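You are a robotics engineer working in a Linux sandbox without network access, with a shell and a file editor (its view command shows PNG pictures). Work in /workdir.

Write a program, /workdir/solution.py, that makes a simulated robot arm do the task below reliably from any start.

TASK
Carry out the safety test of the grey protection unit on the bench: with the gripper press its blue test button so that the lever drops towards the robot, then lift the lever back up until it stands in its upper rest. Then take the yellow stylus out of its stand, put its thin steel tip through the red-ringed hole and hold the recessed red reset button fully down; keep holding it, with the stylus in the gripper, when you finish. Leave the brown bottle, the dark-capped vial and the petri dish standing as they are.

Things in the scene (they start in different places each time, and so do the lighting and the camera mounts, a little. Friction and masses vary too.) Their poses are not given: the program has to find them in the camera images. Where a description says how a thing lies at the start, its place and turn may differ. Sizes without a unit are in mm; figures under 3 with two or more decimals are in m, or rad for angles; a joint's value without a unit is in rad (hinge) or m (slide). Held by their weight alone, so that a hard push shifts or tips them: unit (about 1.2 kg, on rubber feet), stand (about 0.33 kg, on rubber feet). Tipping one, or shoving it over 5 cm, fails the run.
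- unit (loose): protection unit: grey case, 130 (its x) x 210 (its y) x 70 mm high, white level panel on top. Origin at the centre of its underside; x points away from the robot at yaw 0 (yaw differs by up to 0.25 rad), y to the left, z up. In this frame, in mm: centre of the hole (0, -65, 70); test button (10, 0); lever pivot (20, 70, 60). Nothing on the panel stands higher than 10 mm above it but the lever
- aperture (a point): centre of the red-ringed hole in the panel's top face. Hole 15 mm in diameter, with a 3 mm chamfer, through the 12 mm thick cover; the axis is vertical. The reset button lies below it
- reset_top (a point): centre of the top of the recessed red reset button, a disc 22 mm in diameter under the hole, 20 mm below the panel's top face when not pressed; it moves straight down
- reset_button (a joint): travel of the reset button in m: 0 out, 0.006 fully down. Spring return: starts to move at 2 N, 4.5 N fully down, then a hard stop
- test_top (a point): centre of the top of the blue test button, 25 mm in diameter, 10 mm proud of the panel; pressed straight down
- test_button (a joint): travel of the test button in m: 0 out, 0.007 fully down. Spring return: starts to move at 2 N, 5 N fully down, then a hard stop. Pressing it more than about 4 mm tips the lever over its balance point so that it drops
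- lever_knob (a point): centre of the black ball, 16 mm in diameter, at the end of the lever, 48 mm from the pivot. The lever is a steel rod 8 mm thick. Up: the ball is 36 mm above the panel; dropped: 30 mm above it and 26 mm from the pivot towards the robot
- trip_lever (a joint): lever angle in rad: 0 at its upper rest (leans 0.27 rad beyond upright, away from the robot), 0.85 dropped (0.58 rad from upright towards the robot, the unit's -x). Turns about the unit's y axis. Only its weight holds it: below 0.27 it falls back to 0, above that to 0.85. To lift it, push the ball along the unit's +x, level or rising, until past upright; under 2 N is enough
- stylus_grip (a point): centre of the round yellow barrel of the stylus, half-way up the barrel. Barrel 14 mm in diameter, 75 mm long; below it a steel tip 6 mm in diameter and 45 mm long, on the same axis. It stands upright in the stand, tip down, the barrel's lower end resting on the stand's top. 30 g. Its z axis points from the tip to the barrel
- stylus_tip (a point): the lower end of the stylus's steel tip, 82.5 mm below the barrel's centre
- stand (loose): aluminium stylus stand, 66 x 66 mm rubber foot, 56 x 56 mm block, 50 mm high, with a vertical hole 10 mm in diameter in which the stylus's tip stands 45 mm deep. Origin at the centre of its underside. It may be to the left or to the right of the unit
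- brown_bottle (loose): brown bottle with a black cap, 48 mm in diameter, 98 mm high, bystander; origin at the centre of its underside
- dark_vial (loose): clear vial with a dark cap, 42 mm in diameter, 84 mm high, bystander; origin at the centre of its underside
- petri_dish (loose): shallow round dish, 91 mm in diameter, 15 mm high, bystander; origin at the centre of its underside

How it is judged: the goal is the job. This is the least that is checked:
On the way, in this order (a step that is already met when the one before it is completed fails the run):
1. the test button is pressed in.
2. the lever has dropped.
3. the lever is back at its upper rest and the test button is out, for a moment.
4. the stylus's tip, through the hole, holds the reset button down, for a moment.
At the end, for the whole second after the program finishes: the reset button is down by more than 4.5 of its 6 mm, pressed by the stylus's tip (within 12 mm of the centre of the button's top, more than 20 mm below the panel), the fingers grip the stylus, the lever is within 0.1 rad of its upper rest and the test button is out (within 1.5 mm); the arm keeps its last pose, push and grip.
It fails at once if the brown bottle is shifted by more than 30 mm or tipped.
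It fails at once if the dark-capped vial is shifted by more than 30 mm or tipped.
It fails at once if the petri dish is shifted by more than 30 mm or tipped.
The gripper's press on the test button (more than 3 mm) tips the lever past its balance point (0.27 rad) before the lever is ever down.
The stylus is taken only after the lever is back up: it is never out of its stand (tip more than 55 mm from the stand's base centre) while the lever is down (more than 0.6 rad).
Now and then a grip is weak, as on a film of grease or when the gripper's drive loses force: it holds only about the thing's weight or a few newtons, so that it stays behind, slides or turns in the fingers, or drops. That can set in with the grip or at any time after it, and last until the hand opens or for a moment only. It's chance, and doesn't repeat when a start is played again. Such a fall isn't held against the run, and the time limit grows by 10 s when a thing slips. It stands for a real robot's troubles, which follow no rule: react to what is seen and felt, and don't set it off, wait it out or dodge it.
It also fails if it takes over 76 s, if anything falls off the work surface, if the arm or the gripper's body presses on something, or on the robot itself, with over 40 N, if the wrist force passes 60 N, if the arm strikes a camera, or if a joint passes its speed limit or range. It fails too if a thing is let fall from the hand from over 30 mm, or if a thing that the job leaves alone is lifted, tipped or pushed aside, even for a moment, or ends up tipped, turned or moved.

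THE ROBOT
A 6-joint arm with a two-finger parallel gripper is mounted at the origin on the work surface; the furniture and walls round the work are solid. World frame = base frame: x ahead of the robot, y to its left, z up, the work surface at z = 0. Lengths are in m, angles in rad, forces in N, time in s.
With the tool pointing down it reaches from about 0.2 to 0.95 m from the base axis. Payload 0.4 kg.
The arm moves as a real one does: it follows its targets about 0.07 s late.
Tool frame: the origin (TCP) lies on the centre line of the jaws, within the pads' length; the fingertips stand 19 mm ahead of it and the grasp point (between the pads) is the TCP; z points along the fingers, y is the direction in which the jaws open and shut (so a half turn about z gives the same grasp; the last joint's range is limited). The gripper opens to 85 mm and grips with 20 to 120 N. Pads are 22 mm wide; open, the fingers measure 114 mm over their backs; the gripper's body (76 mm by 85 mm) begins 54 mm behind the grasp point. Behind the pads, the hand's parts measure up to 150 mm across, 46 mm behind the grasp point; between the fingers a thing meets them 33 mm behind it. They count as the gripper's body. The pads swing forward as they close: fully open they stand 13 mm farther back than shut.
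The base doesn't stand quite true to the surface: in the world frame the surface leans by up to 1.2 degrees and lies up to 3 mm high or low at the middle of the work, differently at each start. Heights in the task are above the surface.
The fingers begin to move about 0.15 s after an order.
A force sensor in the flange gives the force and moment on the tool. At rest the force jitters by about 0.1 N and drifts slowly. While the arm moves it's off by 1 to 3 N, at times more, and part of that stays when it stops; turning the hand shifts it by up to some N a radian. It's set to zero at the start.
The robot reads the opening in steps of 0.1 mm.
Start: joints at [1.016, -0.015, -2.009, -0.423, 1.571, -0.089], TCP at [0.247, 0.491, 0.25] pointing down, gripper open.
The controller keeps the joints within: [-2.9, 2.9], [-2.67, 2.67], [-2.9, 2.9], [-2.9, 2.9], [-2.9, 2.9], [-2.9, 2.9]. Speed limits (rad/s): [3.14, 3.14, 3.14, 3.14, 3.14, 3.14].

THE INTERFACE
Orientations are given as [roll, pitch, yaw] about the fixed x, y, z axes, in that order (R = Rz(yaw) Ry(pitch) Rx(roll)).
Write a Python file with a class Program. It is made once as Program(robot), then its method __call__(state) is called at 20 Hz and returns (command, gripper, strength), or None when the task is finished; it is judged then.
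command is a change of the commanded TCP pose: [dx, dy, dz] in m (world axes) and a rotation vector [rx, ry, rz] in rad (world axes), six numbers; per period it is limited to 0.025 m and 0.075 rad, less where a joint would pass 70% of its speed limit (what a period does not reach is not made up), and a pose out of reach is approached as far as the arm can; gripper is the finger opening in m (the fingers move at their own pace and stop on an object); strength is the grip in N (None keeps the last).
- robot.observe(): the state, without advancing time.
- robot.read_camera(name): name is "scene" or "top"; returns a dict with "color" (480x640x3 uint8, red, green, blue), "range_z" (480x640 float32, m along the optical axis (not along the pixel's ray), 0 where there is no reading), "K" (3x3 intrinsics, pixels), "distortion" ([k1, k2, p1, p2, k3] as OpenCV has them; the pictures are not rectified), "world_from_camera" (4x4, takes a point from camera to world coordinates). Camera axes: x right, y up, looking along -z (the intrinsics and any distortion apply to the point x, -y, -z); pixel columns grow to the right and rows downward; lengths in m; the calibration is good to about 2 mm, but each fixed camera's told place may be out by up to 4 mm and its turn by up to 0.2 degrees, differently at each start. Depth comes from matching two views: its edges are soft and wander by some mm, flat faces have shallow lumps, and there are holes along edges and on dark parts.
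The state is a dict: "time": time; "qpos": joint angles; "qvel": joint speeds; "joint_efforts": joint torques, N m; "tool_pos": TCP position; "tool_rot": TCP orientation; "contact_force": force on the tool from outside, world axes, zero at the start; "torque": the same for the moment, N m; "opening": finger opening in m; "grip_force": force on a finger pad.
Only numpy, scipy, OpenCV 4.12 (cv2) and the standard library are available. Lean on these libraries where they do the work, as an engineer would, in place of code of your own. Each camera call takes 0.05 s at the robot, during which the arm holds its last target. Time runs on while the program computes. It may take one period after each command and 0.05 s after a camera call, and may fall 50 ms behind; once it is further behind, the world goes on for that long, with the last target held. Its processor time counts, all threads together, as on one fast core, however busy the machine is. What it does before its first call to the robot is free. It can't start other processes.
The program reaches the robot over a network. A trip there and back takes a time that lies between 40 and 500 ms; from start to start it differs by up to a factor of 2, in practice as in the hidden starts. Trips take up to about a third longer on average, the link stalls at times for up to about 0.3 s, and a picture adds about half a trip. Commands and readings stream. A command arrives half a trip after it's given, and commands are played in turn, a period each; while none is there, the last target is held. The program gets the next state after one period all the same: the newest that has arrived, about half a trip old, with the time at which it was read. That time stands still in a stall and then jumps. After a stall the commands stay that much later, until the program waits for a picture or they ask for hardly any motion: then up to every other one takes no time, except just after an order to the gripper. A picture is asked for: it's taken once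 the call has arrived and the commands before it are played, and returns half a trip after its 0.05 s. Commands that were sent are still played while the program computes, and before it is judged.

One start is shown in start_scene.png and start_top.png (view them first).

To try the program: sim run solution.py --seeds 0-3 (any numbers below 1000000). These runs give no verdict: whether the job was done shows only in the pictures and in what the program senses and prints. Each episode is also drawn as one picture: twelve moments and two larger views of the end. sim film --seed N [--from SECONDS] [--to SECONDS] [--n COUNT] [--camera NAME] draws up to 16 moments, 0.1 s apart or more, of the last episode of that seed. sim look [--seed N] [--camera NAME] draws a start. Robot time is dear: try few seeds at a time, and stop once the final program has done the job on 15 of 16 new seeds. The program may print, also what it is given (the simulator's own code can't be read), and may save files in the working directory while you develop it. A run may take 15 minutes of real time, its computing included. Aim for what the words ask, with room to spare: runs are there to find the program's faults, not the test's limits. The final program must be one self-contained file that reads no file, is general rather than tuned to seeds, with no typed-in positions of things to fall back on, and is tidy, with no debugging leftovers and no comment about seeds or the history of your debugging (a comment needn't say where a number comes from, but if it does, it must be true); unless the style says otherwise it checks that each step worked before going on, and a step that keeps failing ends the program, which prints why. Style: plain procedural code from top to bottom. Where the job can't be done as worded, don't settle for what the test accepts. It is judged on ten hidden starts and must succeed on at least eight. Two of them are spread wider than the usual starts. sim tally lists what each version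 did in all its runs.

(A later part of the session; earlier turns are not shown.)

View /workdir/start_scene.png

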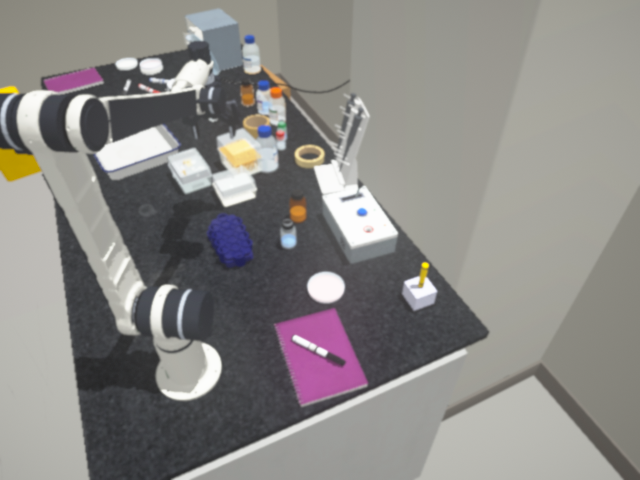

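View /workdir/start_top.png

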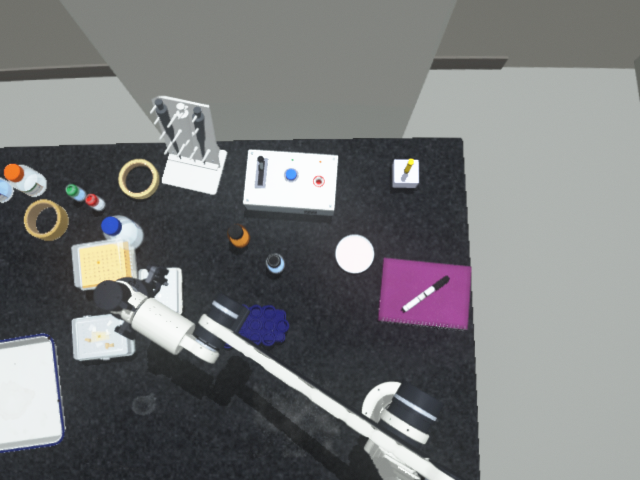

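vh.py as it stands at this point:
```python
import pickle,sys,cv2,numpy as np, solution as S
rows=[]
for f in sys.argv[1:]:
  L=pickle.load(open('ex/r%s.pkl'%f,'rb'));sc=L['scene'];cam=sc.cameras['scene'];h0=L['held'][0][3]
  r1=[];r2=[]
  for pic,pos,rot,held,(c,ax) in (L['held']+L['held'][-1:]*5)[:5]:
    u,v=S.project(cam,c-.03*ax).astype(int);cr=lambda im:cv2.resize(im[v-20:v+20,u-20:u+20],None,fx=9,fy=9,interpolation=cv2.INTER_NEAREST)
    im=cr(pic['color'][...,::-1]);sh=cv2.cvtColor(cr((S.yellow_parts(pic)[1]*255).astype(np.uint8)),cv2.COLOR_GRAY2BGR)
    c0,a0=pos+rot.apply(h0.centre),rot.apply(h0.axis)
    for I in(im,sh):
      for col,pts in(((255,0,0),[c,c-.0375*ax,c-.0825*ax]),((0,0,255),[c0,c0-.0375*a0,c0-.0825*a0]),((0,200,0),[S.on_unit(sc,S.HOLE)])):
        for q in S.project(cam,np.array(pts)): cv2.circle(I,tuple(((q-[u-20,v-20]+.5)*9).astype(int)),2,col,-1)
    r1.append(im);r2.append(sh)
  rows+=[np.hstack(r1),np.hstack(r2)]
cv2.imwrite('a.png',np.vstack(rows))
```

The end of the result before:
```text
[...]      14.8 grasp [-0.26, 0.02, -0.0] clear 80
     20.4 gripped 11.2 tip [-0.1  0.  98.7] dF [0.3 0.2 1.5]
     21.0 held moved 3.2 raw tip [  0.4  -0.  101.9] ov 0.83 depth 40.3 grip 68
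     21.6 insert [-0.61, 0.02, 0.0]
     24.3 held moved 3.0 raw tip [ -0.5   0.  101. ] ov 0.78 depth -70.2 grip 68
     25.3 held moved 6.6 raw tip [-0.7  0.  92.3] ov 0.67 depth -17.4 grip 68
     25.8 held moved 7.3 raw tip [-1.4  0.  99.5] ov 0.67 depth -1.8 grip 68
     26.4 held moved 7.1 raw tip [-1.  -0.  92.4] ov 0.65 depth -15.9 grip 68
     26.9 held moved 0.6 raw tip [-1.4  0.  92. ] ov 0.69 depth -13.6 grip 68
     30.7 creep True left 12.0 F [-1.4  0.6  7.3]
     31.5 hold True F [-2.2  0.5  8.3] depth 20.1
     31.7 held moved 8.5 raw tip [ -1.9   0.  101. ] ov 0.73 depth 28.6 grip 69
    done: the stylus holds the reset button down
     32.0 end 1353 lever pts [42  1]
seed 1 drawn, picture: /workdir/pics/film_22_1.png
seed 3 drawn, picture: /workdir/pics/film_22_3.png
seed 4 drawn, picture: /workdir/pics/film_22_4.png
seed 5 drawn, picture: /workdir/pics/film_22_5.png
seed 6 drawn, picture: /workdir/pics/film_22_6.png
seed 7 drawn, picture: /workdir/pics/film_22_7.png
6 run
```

```bash
cd /workdir; python3 vh.py 1312 1316 1353; cp a.png b.png; python3 vh.py 1314 1317 1345
```

View /workdir/b.png

View /workdir/a.png

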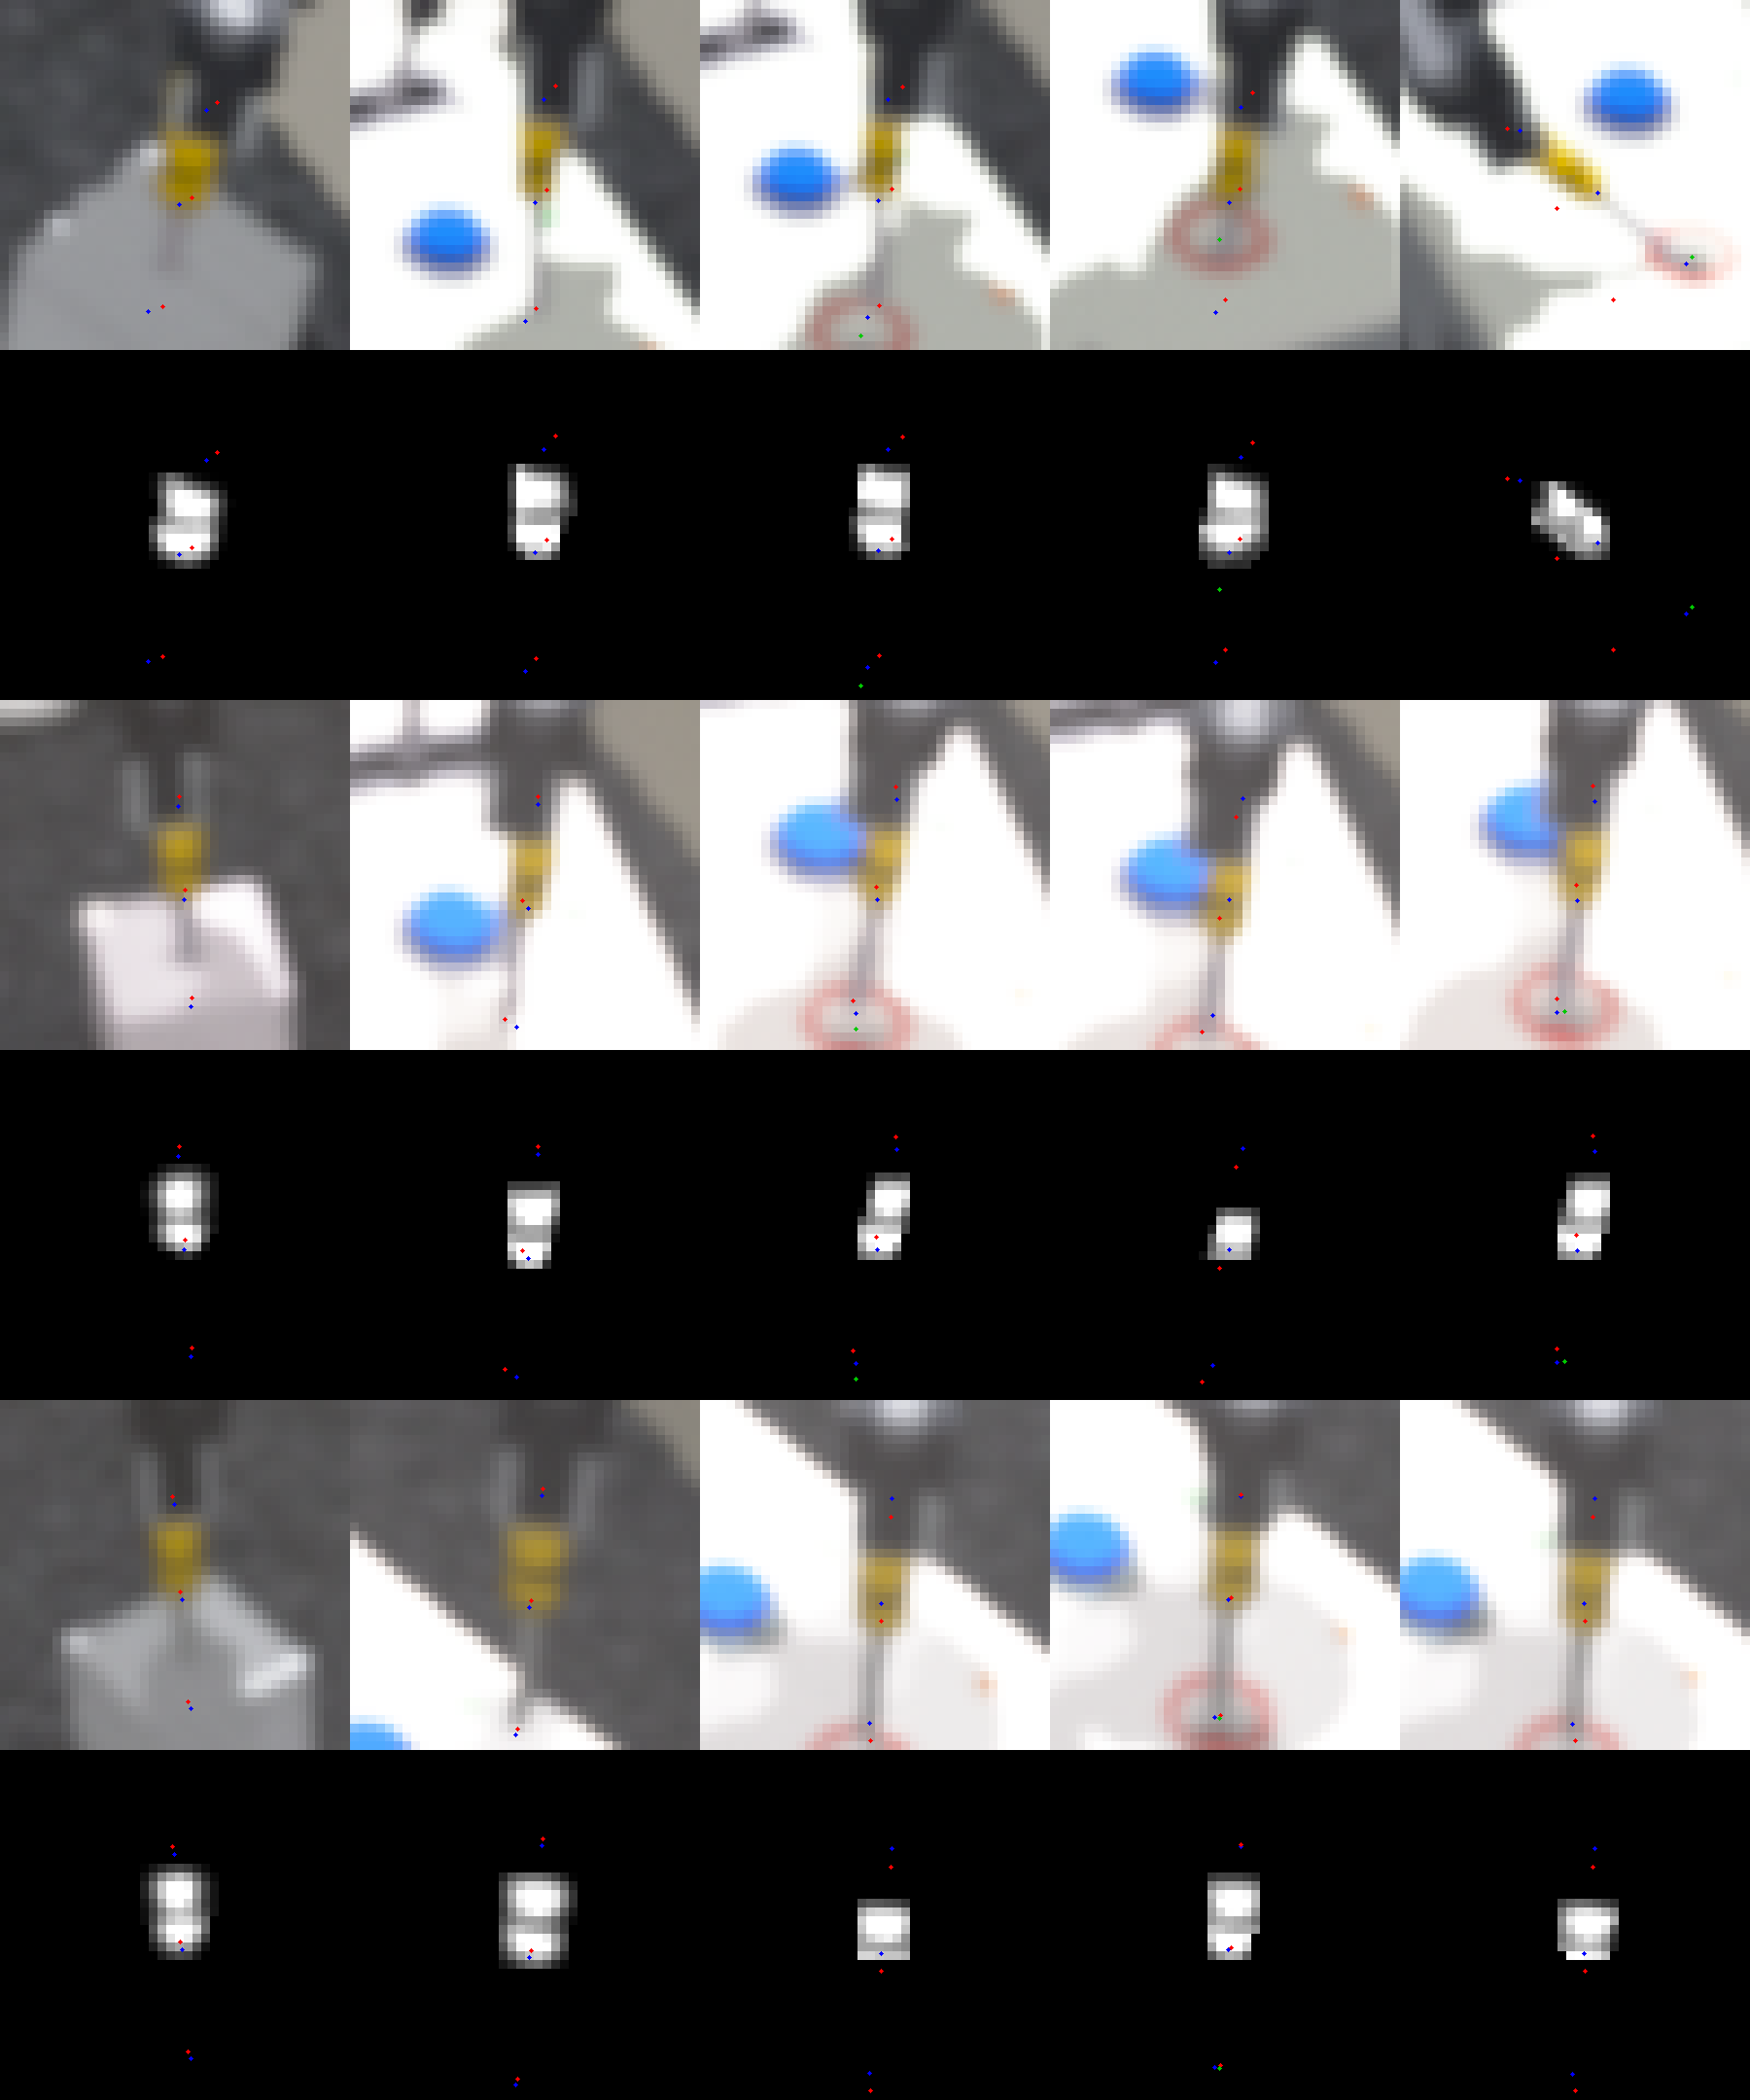

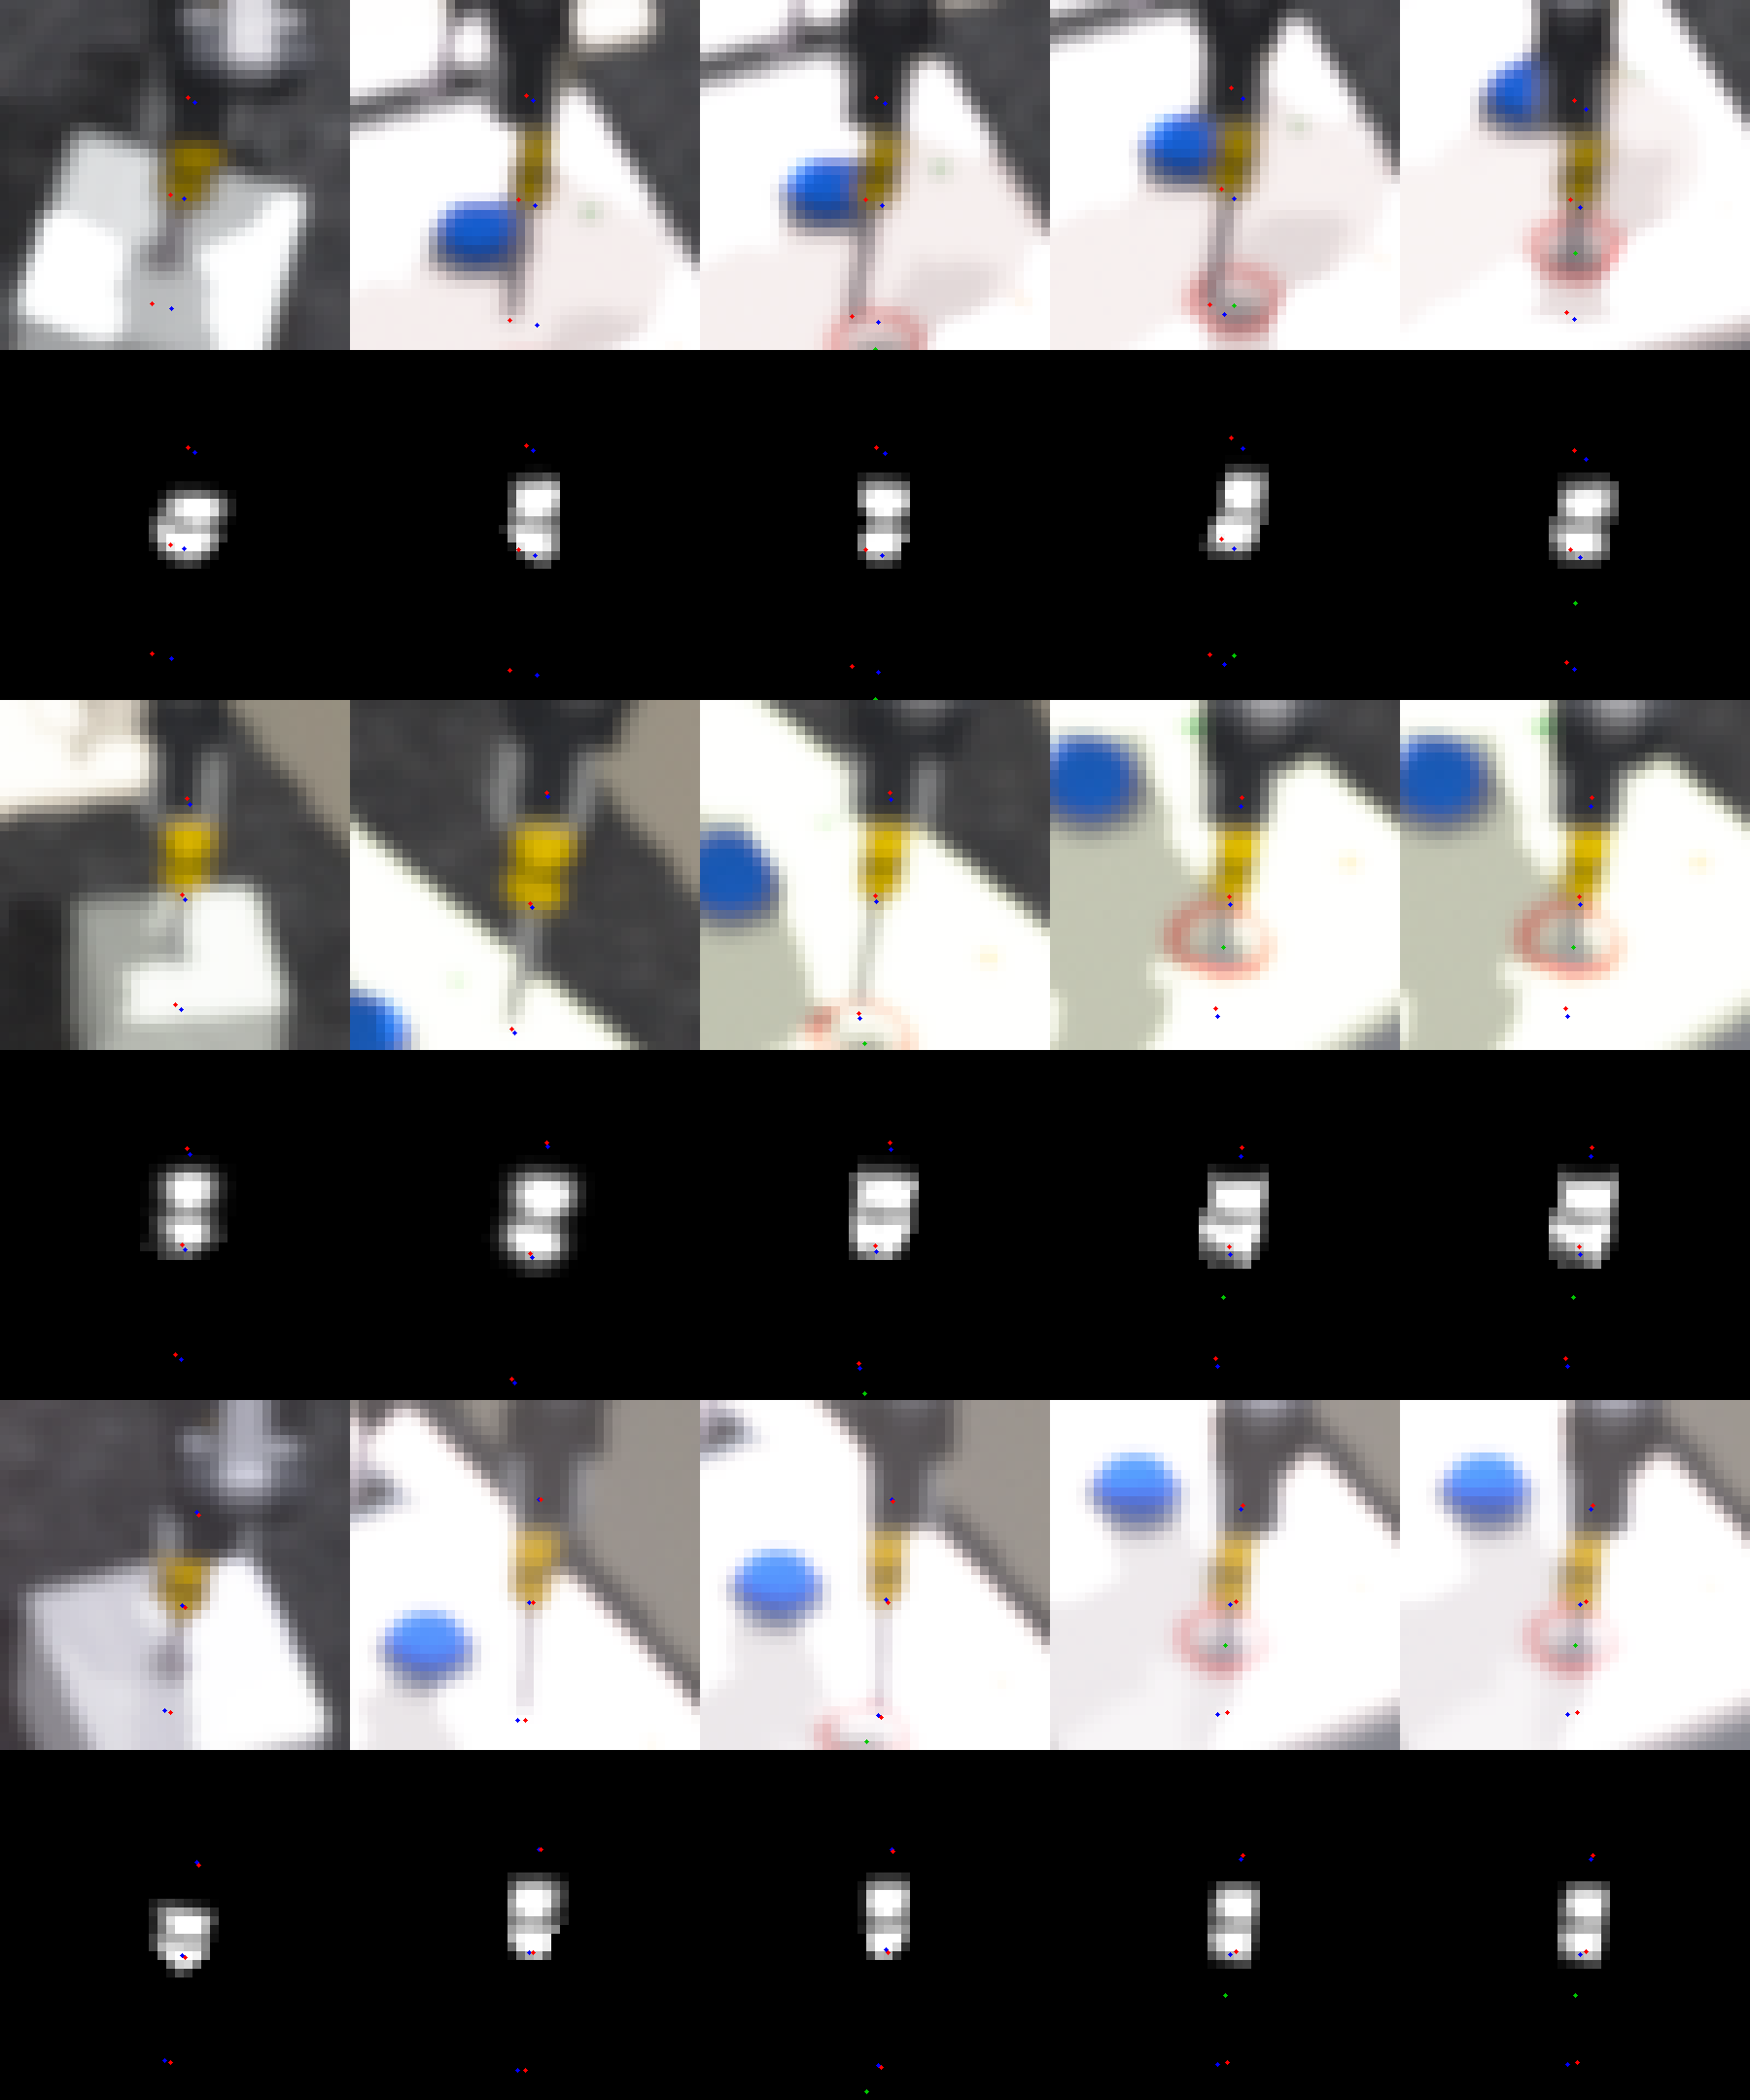

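```bash
cd /workdir; cat > vl.py <<'E'
import pickle,sys,cv2,numpy as np, solution as S
rows=[]
for f in sys.argv[1:]:
  L=pickle.load(open('ex/r%s.pkl'%f,'rb'));sc=L['scene'];r=[]
  for P in (L['pics'][0][0],L['end']):
   for n in S.CAMERAS:
    cam=sc.cameras[n];pic=P[n];u,v=S.project(cam,S.on_unit(sc,S.lever_ball(.3))).astype(int)
    cr=lambda im:cv2.resize(im[v-20:v+20,u-20:u+20],None,fx=6,fy=6,interpolation=cv2.INTER_NEAREST)
    h=np.nan_to_num(S.above_bench(sc,S.point_cloud(cam,pic)),nan=-1);hm=cv2.applyColorMap(np.clip((h-.06)/.06*255,0,255).astype(np.uint8),cv2.COLORMAP_TURBO);hm[h==-1]=255
    for I in(cr(pic['color'][...,::-1]),cr(hm)):
      for a in(0,.85): cv2.circle(I,tuple(((S.project(cam,S.on_unit(sc,S.lever_ball(a)))-[u-20,v-20]+.5)*6).astype(int)),2,(255,0,255),-1)
      r.append(I)
  rows.append(np.hstack(r))
cv2.imwrite('a.png',np.vstack(rows))
E
python3 vl.py 1316 1312 1212 1345
```

View /workdir/a.png

```text
Traceback (most recent call last):
  File "/workdir/vl.py", line 5, in <module>
    for P in (L['pics'][0][0],L['end']):
              ~~~~~~~~~^^^
IndexError: list index out of range
```

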